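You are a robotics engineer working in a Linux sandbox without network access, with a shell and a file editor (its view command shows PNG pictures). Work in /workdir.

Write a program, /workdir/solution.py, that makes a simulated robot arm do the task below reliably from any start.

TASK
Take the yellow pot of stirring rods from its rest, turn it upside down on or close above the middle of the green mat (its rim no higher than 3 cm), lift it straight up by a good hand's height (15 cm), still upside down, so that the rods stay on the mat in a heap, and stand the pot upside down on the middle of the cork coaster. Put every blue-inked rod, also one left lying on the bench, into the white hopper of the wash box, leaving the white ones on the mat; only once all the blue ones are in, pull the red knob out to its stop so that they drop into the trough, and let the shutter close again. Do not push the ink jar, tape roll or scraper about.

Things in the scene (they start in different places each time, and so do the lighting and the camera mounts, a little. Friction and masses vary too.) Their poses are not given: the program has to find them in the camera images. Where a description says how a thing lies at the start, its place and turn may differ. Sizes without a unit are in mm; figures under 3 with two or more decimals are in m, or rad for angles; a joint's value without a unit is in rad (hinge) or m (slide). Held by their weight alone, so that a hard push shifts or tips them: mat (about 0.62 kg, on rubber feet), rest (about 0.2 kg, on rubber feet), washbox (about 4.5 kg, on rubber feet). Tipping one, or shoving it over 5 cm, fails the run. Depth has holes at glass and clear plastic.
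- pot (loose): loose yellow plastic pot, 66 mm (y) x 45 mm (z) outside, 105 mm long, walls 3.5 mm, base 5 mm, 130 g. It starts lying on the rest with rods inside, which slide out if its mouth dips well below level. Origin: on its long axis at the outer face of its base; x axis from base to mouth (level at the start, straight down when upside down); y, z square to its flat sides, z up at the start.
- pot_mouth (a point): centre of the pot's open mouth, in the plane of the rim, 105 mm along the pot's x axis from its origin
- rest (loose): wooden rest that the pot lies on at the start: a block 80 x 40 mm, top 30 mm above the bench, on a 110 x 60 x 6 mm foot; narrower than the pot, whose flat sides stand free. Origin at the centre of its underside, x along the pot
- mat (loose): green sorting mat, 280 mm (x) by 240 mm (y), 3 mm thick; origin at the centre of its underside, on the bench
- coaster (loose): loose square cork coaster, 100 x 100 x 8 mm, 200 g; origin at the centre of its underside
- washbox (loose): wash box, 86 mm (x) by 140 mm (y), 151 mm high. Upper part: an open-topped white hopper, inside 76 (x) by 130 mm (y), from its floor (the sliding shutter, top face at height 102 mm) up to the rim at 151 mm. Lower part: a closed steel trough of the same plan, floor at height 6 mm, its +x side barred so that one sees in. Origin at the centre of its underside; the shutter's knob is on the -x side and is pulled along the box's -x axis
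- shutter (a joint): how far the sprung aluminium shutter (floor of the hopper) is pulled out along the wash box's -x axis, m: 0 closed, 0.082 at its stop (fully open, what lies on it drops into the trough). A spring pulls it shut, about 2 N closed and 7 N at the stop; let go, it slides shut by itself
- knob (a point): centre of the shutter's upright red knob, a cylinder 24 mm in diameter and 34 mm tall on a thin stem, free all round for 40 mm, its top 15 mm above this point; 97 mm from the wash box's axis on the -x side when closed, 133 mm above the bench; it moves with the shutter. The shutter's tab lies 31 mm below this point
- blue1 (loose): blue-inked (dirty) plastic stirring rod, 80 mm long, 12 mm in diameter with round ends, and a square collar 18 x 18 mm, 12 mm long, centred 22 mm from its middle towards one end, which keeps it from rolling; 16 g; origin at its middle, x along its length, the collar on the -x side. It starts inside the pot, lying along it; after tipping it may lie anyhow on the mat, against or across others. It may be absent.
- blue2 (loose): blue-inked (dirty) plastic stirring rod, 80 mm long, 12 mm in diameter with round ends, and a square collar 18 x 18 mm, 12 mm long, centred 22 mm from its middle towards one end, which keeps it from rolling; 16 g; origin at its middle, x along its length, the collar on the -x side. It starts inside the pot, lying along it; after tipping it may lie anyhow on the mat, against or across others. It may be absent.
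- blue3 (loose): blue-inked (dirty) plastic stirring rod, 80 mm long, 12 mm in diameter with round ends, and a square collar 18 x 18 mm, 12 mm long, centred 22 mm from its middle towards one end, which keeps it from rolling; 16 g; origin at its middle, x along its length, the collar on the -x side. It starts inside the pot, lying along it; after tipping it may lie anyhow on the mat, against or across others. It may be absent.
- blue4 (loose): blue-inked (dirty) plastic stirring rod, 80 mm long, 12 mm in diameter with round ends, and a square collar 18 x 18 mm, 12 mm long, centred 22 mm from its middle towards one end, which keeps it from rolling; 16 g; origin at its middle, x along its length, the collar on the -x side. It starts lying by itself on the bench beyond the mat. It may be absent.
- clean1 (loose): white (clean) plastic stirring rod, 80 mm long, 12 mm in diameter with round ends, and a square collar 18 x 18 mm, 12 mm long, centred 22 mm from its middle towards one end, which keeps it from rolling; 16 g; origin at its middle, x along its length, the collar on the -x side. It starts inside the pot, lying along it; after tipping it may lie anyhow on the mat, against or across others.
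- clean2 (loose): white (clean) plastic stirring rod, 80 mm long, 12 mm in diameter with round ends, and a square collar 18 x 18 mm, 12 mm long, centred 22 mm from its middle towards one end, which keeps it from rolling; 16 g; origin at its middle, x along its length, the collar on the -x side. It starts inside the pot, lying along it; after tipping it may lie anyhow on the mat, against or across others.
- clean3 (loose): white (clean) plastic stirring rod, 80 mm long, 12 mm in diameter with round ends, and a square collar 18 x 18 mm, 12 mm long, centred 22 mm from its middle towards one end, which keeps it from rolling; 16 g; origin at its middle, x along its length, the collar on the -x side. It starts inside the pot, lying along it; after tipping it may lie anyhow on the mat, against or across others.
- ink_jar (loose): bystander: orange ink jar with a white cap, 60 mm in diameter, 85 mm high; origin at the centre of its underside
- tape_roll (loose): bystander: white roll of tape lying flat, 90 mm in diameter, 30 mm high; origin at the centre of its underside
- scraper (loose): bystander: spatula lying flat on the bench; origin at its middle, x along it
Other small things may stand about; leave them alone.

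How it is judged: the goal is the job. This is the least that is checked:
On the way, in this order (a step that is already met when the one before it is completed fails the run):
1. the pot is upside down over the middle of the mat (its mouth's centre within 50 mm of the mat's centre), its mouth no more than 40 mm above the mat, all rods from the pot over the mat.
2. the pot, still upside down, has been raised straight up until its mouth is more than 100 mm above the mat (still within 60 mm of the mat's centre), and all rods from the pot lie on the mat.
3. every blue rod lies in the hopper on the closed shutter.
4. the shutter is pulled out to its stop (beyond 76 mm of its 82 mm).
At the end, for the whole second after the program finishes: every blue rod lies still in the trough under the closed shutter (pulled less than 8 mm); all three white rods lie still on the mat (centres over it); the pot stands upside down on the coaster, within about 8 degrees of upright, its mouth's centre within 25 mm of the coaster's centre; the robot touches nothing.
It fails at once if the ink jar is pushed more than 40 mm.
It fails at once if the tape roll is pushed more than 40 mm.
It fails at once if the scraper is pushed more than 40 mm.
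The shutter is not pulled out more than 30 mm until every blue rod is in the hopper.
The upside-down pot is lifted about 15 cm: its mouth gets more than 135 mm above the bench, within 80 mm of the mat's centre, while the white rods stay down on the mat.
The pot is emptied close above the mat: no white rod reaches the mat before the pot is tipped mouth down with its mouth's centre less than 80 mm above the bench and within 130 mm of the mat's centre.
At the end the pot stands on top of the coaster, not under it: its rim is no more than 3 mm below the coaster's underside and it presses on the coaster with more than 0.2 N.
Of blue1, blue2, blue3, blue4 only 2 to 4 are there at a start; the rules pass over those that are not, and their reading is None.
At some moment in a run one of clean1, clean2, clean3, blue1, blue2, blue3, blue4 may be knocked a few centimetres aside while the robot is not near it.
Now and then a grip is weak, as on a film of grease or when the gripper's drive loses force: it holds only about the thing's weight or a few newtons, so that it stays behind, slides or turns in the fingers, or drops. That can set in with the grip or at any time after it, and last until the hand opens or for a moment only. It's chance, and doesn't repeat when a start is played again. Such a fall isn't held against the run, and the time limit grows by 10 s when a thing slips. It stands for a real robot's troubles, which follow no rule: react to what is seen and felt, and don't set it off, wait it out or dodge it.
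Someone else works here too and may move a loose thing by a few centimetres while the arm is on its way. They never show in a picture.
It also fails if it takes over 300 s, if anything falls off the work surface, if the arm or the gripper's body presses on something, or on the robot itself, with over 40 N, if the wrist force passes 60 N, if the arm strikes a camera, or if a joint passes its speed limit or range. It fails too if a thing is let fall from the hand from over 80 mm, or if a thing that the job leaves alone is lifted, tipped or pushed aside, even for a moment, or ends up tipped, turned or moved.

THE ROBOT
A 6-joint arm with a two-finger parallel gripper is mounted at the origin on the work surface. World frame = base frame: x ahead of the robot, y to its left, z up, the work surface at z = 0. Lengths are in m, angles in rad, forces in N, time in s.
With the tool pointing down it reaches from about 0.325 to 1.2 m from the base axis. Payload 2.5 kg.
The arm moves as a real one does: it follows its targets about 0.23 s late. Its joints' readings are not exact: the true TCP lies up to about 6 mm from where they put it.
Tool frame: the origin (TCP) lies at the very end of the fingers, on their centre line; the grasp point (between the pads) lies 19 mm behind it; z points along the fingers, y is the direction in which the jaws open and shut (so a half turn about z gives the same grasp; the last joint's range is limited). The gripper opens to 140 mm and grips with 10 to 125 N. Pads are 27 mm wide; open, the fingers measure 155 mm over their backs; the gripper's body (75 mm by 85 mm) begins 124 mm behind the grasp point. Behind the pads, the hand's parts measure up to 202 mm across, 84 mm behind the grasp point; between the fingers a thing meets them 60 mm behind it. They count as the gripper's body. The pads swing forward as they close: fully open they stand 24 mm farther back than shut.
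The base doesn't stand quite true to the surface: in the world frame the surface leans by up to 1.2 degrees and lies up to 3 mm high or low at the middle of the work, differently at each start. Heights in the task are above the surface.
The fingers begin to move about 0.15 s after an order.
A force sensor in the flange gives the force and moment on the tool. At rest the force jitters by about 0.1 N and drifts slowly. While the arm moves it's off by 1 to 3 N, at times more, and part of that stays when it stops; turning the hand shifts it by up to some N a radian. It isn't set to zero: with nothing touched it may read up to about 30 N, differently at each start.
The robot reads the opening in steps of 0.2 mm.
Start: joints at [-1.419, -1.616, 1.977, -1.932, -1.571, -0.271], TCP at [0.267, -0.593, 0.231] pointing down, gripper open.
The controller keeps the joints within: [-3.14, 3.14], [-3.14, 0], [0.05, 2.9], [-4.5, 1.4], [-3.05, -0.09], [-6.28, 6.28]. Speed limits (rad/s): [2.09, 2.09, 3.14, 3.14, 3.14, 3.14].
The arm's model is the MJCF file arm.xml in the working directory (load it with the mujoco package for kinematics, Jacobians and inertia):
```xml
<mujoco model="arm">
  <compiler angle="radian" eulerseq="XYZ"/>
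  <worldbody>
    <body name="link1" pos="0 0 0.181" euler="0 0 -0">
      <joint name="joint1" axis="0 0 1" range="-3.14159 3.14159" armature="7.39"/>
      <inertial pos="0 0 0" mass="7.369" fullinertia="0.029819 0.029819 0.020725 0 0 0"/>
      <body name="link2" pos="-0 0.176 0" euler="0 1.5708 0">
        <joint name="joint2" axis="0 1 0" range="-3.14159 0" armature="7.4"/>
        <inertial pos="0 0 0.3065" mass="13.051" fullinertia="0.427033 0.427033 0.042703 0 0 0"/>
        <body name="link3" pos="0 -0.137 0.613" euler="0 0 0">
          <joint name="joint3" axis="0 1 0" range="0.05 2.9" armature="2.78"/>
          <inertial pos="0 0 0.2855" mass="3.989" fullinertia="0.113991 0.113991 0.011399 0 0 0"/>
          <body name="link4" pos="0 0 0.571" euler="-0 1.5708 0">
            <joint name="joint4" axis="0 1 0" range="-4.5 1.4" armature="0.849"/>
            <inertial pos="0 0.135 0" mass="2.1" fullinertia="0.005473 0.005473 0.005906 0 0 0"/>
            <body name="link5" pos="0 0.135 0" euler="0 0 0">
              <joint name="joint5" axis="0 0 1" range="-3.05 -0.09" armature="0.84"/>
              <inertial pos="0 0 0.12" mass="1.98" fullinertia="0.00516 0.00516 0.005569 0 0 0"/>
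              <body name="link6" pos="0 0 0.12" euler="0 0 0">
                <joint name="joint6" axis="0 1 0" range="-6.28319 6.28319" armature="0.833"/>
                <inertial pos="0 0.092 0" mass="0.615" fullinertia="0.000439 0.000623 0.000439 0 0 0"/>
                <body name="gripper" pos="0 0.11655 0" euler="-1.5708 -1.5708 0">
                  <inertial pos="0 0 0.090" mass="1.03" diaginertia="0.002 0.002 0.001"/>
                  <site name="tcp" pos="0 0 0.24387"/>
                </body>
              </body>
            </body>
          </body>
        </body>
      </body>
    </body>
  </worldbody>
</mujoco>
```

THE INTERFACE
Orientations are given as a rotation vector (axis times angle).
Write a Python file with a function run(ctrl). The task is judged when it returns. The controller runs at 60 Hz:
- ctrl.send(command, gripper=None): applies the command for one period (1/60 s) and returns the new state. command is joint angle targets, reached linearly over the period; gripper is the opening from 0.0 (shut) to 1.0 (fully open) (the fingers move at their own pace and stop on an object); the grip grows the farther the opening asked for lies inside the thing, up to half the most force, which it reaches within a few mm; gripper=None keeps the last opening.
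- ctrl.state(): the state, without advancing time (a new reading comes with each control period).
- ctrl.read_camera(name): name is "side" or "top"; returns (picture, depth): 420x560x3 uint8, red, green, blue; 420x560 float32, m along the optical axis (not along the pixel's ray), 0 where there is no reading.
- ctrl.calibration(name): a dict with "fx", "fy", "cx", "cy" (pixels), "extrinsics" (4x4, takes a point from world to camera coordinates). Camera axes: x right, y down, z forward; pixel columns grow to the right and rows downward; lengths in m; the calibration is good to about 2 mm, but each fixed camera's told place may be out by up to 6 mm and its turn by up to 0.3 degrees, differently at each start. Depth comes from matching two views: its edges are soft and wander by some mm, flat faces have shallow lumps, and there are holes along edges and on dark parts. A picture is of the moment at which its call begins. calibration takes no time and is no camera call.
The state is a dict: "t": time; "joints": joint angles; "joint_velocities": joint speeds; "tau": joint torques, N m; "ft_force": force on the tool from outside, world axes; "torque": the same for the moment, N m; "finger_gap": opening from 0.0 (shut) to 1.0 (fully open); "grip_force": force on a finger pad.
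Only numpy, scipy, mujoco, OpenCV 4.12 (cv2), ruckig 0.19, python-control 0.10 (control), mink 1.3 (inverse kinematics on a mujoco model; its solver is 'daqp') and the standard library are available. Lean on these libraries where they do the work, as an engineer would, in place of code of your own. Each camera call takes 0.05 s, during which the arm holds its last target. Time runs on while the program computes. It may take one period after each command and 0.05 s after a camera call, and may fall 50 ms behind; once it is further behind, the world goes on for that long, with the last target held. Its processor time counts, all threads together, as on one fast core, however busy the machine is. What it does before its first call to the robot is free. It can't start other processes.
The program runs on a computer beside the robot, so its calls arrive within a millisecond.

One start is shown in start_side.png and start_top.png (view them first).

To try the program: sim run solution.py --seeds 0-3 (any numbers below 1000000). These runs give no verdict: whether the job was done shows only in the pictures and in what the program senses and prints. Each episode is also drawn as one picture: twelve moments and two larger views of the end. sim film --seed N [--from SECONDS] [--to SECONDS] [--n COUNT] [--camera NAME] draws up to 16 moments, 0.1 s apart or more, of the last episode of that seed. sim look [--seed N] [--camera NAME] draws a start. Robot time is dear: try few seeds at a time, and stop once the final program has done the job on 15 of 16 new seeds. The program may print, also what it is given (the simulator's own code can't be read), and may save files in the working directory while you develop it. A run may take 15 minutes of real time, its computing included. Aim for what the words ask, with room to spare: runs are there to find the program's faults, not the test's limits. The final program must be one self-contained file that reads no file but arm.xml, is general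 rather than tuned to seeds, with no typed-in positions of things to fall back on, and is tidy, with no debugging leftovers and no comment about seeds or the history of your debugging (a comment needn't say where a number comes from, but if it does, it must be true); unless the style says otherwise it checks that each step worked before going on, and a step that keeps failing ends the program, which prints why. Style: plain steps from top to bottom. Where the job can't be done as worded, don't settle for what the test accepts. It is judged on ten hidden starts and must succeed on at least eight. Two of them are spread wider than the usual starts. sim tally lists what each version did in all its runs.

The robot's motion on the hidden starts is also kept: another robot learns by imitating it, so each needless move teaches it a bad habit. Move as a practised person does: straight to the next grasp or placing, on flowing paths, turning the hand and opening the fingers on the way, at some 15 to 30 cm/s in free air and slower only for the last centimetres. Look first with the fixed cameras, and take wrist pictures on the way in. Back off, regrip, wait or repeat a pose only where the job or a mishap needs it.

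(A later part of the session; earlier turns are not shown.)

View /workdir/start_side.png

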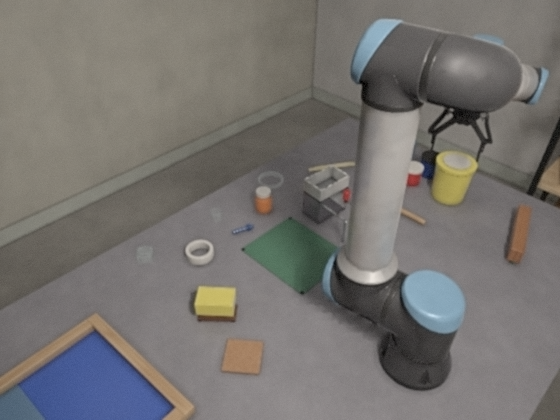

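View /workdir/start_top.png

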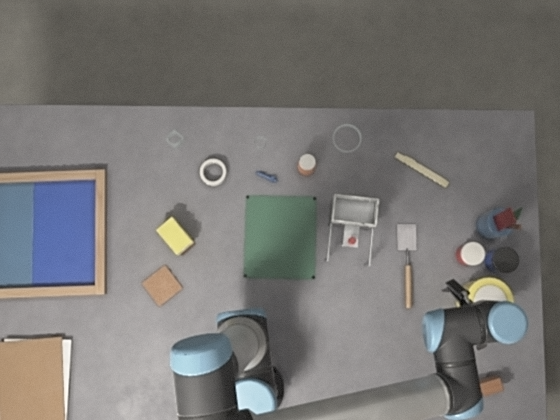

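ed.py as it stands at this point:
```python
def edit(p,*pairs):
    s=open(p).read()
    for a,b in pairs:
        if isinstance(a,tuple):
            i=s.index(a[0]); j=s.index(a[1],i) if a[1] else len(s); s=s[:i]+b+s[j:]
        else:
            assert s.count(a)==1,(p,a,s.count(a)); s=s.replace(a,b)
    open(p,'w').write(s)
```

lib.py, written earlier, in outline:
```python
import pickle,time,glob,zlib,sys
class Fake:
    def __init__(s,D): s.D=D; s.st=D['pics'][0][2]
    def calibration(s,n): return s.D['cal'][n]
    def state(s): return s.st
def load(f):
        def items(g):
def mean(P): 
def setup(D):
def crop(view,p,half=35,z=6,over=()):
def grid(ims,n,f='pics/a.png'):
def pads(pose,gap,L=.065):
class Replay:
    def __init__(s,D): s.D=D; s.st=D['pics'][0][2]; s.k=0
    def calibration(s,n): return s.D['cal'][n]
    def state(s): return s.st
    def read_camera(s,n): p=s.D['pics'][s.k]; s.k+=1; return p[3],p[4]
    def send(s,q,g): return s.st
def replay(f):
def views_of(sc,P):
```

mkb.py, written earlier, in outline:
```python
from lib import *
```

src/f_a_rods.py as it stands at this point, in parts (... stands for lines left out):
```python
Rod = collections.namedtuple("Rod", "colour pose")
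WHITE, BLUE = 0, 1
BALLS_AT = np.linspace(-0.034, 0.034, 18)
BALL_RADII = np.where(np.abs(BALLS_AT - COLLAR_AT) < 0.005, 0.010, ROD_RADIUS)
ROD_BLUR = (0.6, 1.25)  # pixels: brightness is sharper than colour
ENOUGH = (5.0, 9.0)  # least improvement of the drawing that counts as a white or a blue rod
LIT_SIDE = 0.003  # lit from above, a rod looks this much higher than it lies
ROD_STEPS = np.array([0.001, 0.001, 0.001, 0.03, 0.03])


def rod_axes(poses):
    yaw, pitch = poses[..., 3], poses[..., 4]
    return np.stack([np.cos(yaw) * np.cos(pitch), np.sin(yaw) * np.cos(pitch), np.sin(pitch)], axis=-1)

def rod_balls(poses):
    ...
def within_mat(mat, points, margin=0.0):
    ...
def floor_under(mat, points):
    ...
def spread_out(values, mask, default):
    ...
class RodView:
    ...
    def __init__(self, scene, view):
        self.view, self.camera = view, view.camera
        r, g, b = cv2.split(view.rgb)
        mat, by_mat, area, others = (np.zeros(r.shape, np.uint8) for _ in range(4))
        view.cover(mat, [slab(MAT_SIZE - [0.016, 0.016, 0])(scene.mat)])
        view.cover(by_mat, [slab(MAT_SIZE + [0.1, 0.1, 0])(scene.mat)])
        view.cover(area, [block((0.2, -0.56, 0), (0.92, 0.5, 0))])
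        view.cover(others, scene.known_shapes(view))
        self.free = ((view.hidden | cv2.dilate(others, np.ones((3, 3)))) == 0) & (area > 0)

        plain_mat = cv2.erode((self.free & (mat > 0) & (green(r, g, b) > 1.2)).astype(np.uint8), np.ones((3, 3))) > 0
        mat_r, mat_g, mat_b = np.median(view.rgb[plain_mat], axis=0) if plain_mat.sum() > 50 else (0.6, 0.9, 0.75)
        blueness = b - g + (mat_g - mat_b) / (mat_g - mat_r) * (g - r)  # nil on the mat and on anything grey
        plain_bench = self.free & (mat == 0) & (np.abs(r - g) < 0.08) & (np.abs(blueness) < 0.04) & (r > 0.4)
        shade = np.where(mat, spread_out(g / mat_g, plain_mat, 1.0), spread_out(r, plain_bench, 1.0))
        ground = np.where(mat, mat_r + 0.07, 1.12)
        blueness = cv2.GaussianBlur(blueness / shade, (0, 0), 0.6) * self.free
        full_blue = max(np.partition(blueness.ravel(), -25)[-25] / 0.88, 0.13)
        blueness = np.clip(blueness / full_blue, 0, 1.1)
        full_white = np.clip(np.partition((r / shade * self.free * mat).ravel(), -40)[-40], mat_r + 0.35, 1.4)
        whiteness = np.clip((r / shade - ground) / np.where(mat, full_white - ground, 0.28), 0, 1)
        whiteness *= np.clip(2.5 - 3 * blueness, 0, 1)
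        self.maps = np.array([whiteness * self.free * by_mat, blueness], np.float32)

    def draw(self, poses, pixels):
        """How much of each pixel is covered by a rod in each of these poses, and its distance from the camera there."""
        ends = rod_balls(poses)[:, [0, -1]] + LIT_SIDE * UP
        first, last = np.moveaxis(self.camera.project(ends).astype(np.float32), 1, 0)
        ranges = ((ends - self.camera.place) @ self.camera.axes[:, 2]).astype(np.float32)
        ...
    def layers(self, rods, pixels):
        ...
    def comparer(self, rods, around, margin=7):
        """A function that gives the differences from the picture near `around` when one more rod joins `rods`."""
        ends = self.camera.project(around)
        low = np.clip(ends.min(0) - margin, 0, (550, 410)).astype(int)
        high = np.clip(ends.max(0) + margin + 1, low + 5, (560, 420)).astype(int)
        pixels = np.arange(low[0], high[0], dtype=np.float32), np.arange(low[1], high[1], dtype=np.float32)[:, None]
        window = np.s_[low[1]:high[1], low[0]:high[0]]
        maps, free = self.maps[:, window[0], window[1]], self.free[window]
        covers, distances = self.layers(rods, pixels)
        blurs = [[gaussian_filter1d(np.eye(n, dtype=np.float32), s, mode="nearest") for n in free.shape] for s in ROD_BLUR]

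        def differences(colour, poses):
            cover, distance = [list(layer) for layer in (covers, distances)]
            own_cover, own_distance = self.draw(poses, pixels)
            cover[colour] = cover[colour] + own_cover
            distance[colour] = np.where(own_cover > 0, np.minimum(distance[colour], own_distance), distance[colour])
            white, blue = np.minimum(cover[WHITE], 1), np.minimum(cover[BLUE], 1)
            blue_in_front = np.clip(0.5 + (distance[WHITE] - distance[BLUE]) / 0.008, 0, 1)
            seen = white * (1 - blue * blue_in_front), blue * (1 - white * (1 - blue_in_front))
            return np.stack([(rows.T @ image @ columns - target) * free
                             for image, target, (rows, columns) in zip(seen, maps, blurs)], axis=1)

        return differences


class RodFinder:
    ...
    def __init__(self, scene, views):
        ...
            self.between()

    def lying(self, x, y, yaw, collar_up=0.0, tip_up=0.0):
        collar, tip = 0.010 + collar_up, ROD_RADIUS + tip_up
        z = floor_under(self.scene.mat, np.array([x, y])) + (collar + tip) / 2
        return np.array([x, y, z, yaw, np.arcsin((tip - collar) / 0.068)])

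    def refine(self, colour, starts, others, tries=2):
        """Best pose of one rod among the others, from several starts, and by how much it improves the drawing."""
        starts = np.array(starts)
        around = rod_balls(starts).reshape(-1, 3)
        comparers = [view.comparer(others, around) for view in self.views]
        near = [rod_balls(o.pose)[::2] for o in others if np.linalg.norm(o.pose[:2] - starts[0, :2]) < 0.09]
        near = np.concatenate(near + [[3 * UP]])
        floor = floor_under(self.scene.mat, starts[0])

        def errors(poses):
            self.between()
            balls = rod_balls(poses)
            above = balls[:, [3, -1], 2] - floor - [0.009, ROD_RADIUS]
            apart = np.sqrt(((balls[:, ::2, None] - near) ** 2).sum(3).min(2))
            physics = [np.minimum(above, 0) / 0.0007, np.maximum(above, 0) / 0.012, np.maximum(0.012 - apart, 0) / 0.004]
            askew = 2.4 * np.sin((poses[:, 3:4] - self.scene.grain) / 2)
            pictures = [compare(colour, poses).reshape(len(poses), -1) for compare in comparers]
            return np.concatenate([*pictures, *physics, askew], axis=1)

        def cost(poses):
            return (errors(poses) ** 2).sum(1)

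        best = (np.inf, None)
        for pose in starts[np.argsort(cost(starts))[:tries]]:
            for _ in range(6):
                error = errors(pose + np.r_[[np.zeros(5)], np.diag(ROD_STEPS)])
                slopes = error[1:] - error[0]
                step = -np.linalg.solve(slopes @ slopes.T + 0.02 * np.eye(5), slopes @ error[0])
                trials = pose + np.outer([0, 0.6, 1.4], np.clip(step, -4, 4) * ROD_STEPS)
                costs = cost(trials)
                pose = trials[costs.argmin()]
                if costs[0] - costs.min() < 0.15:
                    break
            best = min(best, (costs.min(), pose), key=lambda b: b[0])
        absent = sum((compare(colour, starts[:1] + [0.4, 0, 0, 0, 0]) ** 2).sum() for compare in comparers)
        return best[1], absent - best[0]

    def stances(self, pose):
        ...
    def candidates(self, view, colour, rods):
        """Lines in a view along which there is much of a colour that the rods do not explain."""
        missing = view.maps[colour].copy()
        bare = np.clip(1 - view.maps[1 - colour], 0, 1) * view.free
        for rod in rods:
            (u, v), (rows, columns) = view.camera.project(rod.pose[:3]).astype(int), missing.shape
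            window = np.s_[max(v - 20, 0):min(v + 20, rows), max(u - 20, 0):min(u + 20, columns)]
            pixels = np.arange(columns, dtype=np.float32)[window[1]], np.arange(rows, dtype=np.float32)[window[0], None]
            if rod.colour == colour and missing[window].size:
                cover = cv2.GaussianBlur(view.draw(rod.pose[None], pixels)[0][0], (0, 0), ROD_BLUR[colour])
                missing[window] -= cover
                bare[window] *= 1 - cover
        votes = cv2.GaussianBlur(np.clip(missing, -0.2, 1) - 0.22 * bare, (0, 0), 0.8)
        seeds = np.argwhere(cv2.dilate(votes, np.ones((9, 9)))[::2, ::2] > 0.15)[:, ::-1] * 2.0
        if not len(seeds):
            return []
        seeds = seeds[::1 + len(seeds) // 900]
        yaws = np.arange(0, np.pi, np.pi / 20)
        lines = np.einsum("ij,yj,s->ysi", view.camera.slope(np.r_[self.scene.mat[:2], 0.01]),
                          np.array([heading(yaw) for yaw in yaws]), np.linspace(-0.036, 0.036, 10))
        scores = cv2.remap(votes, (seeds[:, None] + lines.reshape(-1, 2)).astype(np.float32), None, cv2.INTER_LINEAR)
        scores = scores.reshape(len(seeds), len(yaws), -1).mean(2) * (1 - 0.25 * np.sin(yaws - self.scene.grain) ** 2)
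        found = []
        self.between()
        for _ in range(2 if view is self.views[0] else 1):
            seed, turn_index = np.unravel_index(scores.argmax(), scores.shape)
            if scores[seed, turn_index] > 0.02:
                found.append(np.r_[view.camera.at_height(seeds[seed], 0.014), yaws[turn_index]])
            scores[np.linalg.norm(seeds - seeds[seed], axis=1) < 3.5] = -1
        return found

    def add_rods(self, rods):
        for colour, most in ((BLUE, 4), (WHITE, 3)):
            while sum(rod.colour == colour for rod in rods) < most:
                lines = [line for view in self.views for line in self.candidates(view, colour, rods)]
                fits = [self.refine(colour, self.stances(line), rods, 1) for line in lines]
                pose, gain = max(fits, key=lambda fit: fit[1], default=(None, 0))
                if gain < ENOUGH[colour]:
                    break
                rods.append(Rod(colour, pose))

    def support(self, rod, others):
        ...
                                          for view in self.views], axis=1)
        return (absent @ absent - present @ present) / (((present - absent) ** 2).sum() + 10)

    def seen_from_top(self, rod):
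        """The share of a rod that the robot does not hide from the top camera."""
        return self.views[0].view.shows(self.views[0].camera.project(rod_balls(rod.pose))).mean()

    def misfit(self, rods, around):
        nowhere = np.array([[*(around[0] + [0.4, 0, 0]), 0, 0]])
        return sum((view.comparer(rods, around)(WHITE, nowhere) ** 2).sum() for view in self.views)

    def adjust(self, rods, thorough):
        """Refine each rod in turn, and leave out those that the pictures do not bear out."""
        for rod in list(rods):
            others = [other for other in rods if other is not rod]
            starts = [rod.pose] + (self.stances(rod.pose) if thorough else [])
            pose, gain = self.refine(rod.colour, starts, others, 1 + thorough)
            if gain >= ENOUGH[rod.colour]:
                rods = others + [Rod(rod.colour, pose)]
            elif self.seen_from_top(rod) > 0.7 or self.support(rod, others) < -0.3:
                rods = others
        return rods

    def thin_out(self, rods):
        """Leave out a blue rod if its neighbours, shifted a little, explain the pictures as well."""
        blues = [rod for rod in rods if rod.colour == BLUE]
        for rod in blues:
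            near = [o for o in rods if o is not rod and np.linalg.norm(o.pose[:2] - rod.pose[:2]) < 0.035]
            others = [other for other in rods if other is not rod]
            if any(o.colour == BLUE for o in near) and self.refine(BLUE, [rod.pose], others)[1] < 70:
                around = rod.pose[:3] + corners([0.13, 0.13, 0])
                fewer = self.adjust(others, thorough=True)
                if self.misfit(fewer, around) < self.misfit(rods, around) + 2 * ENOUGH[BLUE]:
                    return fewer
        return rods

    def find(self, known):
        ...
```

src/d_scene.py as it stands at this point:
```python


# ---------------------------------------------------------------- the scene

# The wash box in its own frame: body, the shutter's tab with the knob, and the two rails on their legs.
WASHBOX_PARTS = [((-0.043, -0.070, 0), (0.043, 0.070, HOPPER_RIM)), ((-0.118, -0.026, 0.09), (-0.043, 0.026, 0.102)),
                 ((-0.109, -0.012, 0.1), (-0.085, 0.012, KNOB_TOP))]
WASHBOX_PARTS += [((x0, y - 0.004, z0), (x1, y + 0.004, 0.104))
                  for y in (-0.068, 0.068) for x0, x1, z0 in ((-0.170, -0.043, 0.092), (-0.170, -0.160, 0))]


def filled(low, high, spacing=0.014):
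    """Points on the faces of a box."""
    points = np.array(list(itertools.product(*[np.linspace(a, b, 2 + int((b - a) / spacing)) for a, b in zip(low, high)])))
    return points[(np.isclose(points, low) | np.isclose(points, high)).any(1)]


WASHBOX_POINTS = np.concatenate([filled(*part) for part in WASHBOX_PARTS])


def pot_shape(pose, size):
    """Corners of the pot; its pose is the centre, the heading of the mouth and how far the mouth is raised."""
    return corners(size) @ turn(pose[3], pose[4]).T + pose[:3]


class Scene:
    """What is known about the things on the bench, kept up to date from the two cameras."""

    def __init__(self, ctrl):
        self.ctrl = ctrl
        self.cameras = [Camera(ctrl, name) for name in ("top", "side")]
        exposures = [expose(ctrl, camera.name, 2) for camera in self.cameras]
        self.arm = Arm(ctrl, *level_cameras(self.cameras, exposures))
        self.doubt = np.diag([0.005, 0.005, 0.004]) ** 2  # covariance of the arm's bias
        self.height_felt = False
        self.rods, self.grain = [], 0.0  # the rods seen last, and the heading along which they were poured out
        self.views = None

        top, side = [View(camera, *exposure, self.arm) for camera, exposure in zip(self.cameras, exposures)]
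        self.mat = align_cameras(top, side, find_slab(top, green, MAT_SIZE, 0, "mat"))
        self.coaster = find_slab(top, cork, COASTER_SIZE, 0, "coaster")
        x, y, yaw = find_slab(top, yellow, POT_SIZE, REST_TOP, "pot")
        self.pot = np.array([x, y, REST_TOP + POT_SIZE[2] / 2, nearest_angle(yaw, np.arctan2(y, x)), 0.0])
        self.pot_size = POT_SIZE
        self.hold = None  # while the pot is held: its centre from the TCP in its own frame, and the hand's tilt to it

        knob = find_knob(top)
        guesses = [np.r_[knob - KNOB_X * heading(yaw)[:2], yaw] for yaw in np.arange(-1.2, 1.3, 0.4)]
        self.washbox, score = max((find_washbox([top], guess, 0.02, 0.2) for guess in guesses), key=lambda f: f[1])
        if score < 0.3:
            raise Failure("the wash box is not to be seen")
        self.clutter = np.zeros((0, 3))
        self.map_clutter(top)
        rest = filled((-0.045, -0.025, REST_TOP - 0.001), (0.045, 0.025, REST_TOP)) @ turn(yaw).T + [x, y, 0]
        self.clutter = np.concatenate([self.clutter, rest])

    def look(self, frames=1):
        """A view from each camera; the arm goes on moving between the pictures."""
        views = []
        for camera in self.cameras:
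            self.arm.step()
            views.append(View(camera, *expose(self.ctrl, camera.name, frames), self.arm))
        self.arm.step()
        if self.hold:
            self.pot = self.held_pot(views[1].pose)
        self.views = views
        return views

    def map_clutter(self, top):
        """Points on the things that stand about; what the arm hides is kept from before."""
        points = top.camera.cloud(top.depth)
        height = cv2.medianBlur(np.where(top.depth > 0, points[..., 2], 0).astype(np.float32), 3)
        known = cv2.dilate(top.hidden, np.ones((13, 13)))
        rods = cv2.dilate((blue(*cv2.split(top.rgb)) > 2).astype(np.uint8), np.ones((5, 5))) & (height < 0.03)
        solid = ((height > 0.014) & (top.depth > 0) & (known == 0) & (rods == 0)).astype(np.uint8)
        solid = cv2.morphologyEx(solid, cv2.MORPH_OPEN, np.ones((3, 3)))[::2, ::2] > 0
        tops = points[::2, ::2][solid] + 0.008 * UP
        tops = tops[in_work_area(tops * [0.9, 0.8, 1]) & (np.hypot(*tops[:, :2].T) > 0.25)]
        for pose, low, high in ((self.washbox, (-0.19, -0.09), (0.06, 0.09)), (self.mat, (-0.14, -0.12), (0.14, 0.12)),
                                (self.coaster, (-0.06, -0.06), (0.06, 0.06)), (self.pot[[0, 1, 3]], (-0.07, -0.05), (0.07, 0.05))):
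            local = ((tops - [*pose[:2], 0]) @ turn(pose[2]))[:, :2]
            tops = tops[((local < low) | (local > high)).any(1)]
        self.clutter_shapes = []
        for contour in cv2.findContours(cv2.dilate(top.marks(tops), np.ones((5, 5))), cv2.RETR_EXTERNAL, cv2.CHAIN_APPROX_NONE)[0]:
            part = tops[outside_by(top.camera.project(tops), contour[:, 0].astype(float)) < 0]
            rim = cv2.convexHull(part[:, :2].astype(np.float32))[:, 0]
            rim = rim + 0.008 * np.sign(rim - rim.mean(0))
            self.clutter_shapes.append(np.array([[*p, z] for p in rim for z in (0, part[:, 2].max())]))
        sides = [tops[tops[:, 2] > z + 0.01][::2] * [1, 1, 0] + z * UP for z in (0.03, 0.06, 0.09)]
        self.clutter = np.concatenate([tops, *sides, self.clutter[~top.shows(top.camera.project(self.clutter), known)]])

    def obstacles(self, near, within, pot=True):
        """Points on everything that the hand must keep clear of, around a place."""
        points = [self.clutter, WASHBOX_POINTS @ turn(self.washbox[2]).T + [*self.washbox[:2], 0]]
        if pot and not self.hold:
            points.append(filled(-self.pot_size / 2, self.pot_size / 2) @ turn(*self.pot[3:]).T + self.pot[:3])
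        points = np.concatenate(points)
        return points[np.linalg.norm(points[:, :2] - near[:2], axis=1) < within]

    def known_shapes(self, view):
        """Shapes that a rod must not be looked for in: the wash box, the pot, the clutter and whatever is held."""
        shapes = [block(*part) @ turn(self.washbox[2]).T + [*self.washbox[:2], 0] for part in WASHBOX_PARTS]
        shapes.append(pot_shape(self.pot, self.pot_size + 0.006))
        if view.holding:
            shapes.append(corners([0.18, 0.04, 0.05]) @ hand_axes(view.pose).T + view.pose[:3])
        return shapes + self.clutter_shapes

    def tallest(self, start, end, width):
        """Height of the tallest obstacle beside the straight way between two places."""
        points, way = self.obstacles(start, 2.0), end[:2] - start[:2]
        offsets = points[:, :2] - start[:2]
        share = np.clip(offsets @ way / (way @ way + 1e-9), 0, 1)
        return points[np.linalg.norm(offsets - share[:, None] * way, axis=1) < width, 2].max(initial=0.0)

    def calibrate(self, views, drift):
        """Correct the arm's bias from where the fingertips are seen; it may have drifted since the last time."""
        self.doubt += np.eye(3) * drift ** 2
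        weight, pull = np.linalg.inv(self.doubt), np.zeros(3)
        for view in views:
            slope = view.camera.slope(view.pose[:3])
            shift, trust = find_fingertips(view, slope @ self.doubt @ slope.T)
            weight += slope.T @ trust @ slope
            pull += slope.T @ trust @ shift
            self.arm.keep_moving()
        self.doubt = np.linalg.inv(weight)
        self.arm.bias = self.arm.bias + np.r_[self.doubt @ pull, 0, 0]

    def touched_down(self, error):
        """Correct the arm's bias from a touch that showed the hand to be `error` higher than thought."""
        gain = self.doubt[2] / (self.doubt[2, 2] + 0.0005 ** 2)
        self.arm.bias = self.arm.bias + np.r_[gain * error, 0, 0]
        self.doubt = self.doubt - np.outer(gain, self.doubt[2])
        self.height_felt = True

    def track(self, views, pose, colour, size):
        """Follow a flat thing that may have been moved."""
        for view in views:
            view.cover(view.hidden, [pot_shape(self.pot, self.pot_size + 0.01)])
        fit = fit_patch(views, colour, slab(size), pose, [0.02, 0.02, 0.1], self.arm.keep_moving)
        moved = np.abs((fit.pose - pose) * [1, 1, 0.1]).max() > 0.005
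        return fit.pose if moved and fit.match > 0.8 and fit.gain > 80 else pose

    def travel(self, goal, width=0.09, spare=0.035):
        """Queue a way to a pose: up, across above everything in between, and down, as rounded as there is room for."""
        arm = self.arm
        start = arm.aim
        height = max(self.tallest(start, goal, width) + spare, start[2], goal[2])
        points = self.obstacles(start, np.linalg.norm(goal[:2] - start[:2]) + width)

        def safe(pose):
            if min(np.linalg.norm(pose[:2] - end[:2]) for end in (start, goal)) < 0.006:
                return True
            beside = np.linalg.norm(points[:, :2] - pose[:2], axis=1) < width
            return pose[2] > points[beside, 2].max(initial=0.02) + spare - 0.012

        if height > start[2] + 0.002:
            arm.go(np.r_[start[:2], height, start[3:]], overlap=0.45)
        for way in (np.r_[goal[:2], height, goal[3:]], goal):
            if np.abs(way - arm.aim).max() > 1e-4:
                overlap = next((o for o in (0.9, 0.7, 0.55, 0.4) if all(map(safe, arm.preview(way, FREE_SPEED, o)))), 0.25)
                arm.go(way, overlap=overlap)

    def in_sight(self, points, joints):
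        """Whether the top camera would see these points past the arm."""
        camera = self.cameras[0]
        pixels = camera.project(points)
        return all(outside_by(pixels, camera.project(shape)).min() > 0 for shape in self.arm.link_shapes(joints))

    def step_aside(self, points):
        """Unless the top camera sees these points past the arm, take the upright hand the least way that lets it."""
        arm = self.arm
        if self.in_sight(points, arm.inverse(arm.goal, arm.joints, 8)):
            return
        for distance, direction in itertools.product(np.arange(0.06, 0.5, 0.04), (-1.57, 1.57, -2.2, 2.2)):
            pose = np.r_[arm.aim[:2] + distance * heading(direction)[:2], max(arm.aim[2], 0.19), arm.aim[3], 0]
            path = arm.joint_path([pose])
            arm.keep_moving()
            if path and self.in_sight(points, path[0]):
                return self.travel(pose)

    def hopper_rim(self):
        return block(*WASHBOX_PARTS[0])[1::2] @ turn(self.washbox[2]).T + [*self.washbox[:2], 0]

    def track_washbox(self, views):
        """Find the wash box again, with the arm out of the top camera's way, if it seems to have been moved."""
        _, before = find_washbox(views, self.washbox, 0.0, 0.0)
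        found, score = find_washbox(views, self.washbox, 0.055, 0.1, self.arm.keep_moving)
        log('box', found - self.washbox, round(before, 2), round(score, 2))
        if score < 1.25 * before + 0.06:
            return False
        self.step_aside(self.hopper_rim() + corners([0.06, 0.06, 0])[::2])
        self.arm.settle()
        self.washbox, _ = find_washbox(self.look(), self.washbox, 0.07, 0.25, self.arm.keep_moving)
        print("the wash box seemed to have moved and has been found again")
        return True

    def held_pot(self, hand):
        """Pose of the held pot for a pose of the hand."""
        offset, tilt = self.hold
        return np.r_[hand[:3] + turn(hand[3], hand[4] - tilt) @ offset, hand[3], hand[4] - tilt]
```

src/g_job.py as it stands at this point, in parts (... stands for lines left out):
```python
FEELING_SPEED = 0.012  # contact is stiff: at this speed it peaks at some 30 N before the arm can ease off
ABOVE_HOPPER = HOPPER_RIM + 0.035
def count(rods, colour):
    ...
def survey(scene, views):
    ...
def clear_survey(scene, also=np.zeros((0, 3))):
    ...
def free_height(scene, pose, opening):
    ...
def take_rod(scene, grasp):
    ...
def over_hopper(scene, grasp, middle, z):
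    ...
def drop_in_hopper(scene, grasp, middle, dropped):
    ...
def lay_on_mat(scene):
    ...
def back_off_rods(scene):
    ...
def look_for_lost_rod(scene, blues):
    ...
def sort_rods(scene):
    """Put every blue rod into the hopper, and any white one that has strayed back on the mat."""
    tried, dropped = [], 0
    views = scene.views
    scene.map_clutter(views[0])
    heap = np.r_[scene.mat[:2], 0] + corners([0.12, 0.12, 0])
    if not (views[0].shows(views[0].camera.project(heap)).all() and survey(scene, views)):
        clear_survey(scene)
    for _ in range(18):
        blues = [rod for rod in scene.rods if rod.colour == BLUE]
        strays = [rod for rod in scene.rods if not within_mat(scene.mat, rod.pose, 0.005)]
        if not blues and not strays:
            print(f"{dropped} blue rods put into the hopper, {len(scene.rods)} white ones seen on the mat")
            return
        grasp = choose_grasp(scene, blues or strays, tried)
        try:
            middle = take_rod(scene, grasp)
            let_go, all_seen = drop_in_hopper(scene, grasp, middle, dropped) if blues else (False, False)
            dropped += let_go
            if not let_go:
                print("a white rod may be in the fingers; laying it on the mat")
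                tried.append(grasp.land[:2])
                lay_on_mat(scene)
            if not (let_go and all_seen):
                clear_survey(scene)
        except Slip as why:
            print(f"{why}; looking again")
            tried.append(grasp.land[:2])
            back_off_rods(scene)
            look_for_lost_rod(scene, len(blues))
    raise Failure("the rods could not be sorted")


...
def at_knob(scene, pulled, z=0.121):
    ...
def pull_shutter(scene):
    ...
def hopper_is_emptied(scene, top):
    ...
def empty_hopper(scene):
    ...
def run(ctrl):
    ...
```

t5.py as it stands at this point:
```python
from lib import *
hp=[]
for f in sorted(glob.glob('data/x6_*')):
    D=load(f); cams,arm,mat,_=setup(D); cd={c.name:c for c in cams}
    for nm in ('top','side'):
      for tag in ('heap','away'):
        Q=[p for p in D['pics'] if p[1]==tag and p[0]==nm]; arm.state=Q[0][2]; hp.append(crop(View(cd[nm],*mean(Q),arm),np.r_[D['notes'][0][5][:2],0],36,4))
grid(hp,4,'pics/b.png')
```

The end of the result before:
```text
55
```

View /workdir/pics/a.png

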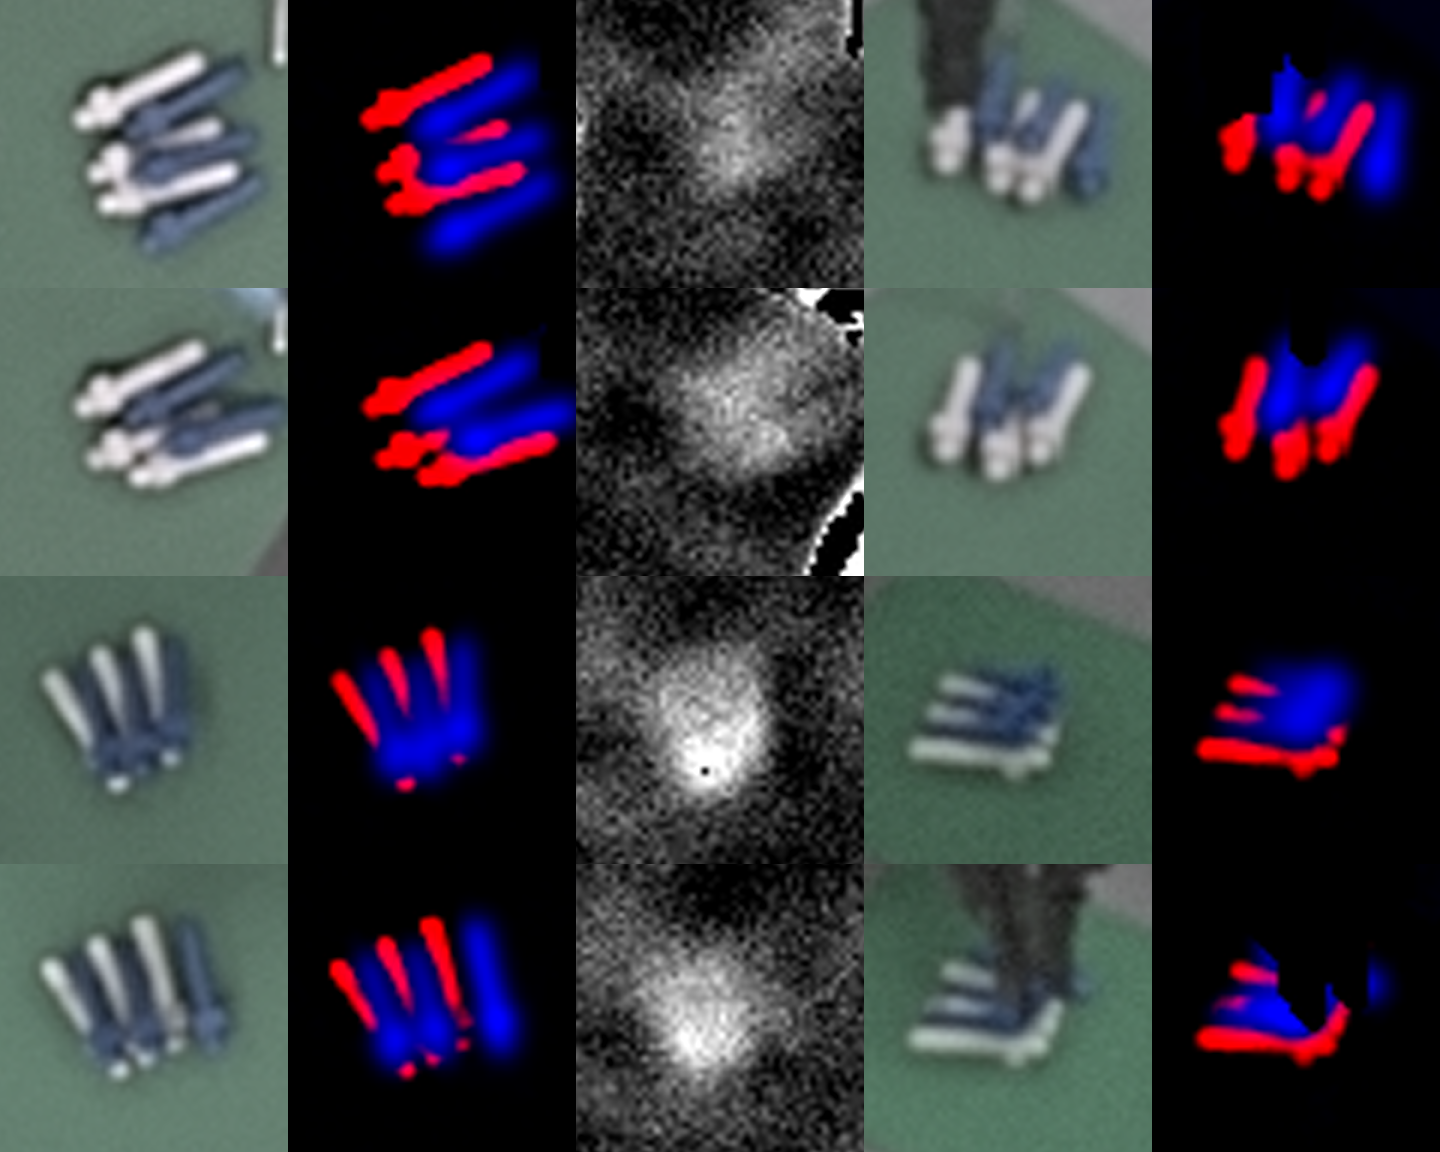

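```bash
cd /workdir; cp src/f_a_rods.py data/old_rods.py; python - <<'E'
from ed import edit
edit('src/f_a_rods.py',
(("        blueness = cv2.GaussianBlur(blueness / shade","    def draw("),'''        full_white = np.clip(np.partition((r / shade * self.free * mat).ravel(), -40)[-40], mat_r + 0.35, 1.4)
        whiteness = np.clip((r / shade - ground) / np.where(mat, full_white - ground, 0.28), 0, 1)
        light = cv2.GaussianBlur(np.minimum(g / shade / np.where(mat, mat_g, 1), 0.8), (0, 0), 1.2)  # a heap shades itself
        blueness = cv2.GaussianBlur(blueness / shade, (0, 0), 0.6) / np.maximum(light, 0.4) * self.free
        full_blue = max(np.partition(blueness.ravel(), -25)[-25] / FULL, 0.17)
        blueness = np.clip(blueness / full_blue, 0, 0.95)
        whiteness *= np.clip(2.5 - 3 * blueness, 0, 1) * (by_mat & ~scene.white_at_start[view.camera.name])
        self.maps = np.array([whiteness * self.free, blueness], np.float32)

'''),
("ROD_STEPS =","FULL = 1.0\nROD_STEPS ="),
("        covers, distances = self.layers(rods, pixels)\n","        covers, distances = self.layers(rods, pixels)\n        veil = 1 - np.minimum(1.6 * maps[BLUE], 1) * all(rod.colour == WHITE for rod in rods)\n"),
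("seen = white * (1 - blue * blue_in_front), blue","seen = white * (1 - blue * blue_in_front) * (veil if colour == WHITE else 1), blue"),
(("    def refine(self","        def cost(poses)"),'''    def unlikeliness(self, others, place):
        """A function that tells how unlikely poses of a rod are: in the mat or the others, in mid air, or askew."""
        near = [rod_balls(o.pose)[::2] for o in others if np.linalg.norm(o.pose[:2] - place[:2]) < 0.09]
        near = np.concatenate(near + [[3 * UP]])
        floor = floor_under(self.scene.mat, place)

        def terms(poses):
            balls = rod_balls(poses)
            above = balls[:, [3, -1], 2] - floor - [0.009, ROD_RADIUS]
            apart = np.sqrt(((balls[:, ::2, None] - near) ** 2).sum(3).min(2))
            askew = (poses[:, 3:4] - self.scene.grain) * (floor > 0)
            return np.concatenate([np.minimum(above, 0) / 0.0007, np.maximum(above, 0) / 0.012,
                                   np.maximum(0.012 - apart, 0) / APART, ASK * np.sin(askew), 2.4 * np.sin(askew / 2)], axis=1)

        return terms

    def refine(self, colour, starts, others, tries=2):
        """Best pose of one rod among the others, from several starts, and by how much it improves the drawing."""
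        starts = np.array(starts)
        comparers = [view.comparer(others, rod_balls(starts).reshape(-1, 3)) for view in self.views]
        unlikeliness = self.unlikeliness(others, starts[0])

        def errors(poses):
            self.between()
            pictures = [compare(colour, poses).reshape(len(poses), -1) for compare in comparers]
            return np.concatenate([*pictures, unlikeliness(poses)], axis=1)

'''),
("FULL = 1.0\n","FULL = 1.0\nAPART = 0.003\nASK = 4.5\n"),
("* (1 - 0.25 * np.sin(yaws","* (1 - 0.4 * np.sin(yaws"),
("((BLUE, 4), (WHITE, 3))","((WHITE, 3), (BLUE, 4))"),
(("    def misfit(self","    def adjust("),'''    def misfit(self, rods):
        """How badly a set of rods explains the pictures of the heap."""
        nowhere = np.array([[*(self.scene.mat[:2] + 0.5), 0, 0, 0]])
        around = slab(MAT_SIZE)(self.scene.mat)
        self.between()
        misfit = sum((view.comparer(rods, around, 0)(BLUE, nowhere) ** 2).sum() for view in self.views)
        for rod in rods:
            terms = self.unlikeliness([other for other in rods if other is not rod], rod.pose)(rod.pose[None])
            misfit += (terms ** 2).sum() + (2 * ENOUGH[BLUE] if rod.colour == BLUE else 0)
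        return misfit

'''),
('''                around = rod.pose[:3] + corners([0.13, 0.13, 0])
''',''),
("self.misfit(fewer, around) < self.misfit(rods, around) + 2 * ENOUGH[BLUE]","self.misfit(fewer) < self.misfit(rods)"),
)
edit('src/d_scene.py',
("        self.clutter = np.zeros((0, 3))\n        self.map_clutter(top)\n","        self.map_clutter(top)\n        self.white_at_start = {view.camera.name: cv2.dilate((view.rgb.min(2) > 1.12) & (view.hidden == 0) * np.uint8(1), np.ones((5, 5)))\n                               for view in (top, side)}\n"),
('"""Points on the things that stand about; what the arm hides is kept from before."""','"""Points on the things that stand about, and their outlines."""'),
("[tops, *sides, self.clutter[~top.shows(top.camera.project(self.clutter), known)]]","[tops, *sides]"))
edit('src/g_job.py',("    scene.map_clutter(views[0])\n",""))
edit('src/f_a_rods.py',("(by_mat & ~scene.white_at_start[view.camera.name])","np.maximum(mat, by_mat > scene.white_at_start[view.camera.name])"))
E
cat > tb.py <<'E'
import lib; from mkb import *
for a in sys.argv[1:]: exec(a,lib.__dict__)
ims=[]; tot=0; T=[]
for name,sc,V in bench():
    t=time.process_time(); F=RodFinder(sc,V); rods=F.find([]); T.append(time.process_time()-t); m=F.misfit(rods); tot+=m
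    on=[r.pose[:2] for r in rods if within_mat(sc.mat,r.pose)]
    o=show_rods(V[:1],rods,np.r_[np.median(on,0),.01],22,6)[0]; cv2.putText(o,'%s %d/%d %.0f'%(name[1:],sum(r.colour for r in rods),sum(1-r.colour for r in rods),m),(2,14),0,.45,(255,255,255),1); ims.append(o)
print(tot/len(T),np.mean(T),max(T)); grid(ims[:28],7); grid(ims[28:],7,'pics/b.png')
E
python tb.py
```

View /workdir/pics/a.png

View /workdir/pics/b.png

```text
55
114.98078203008038 0.39179196881818207 0.7199717739999993
```

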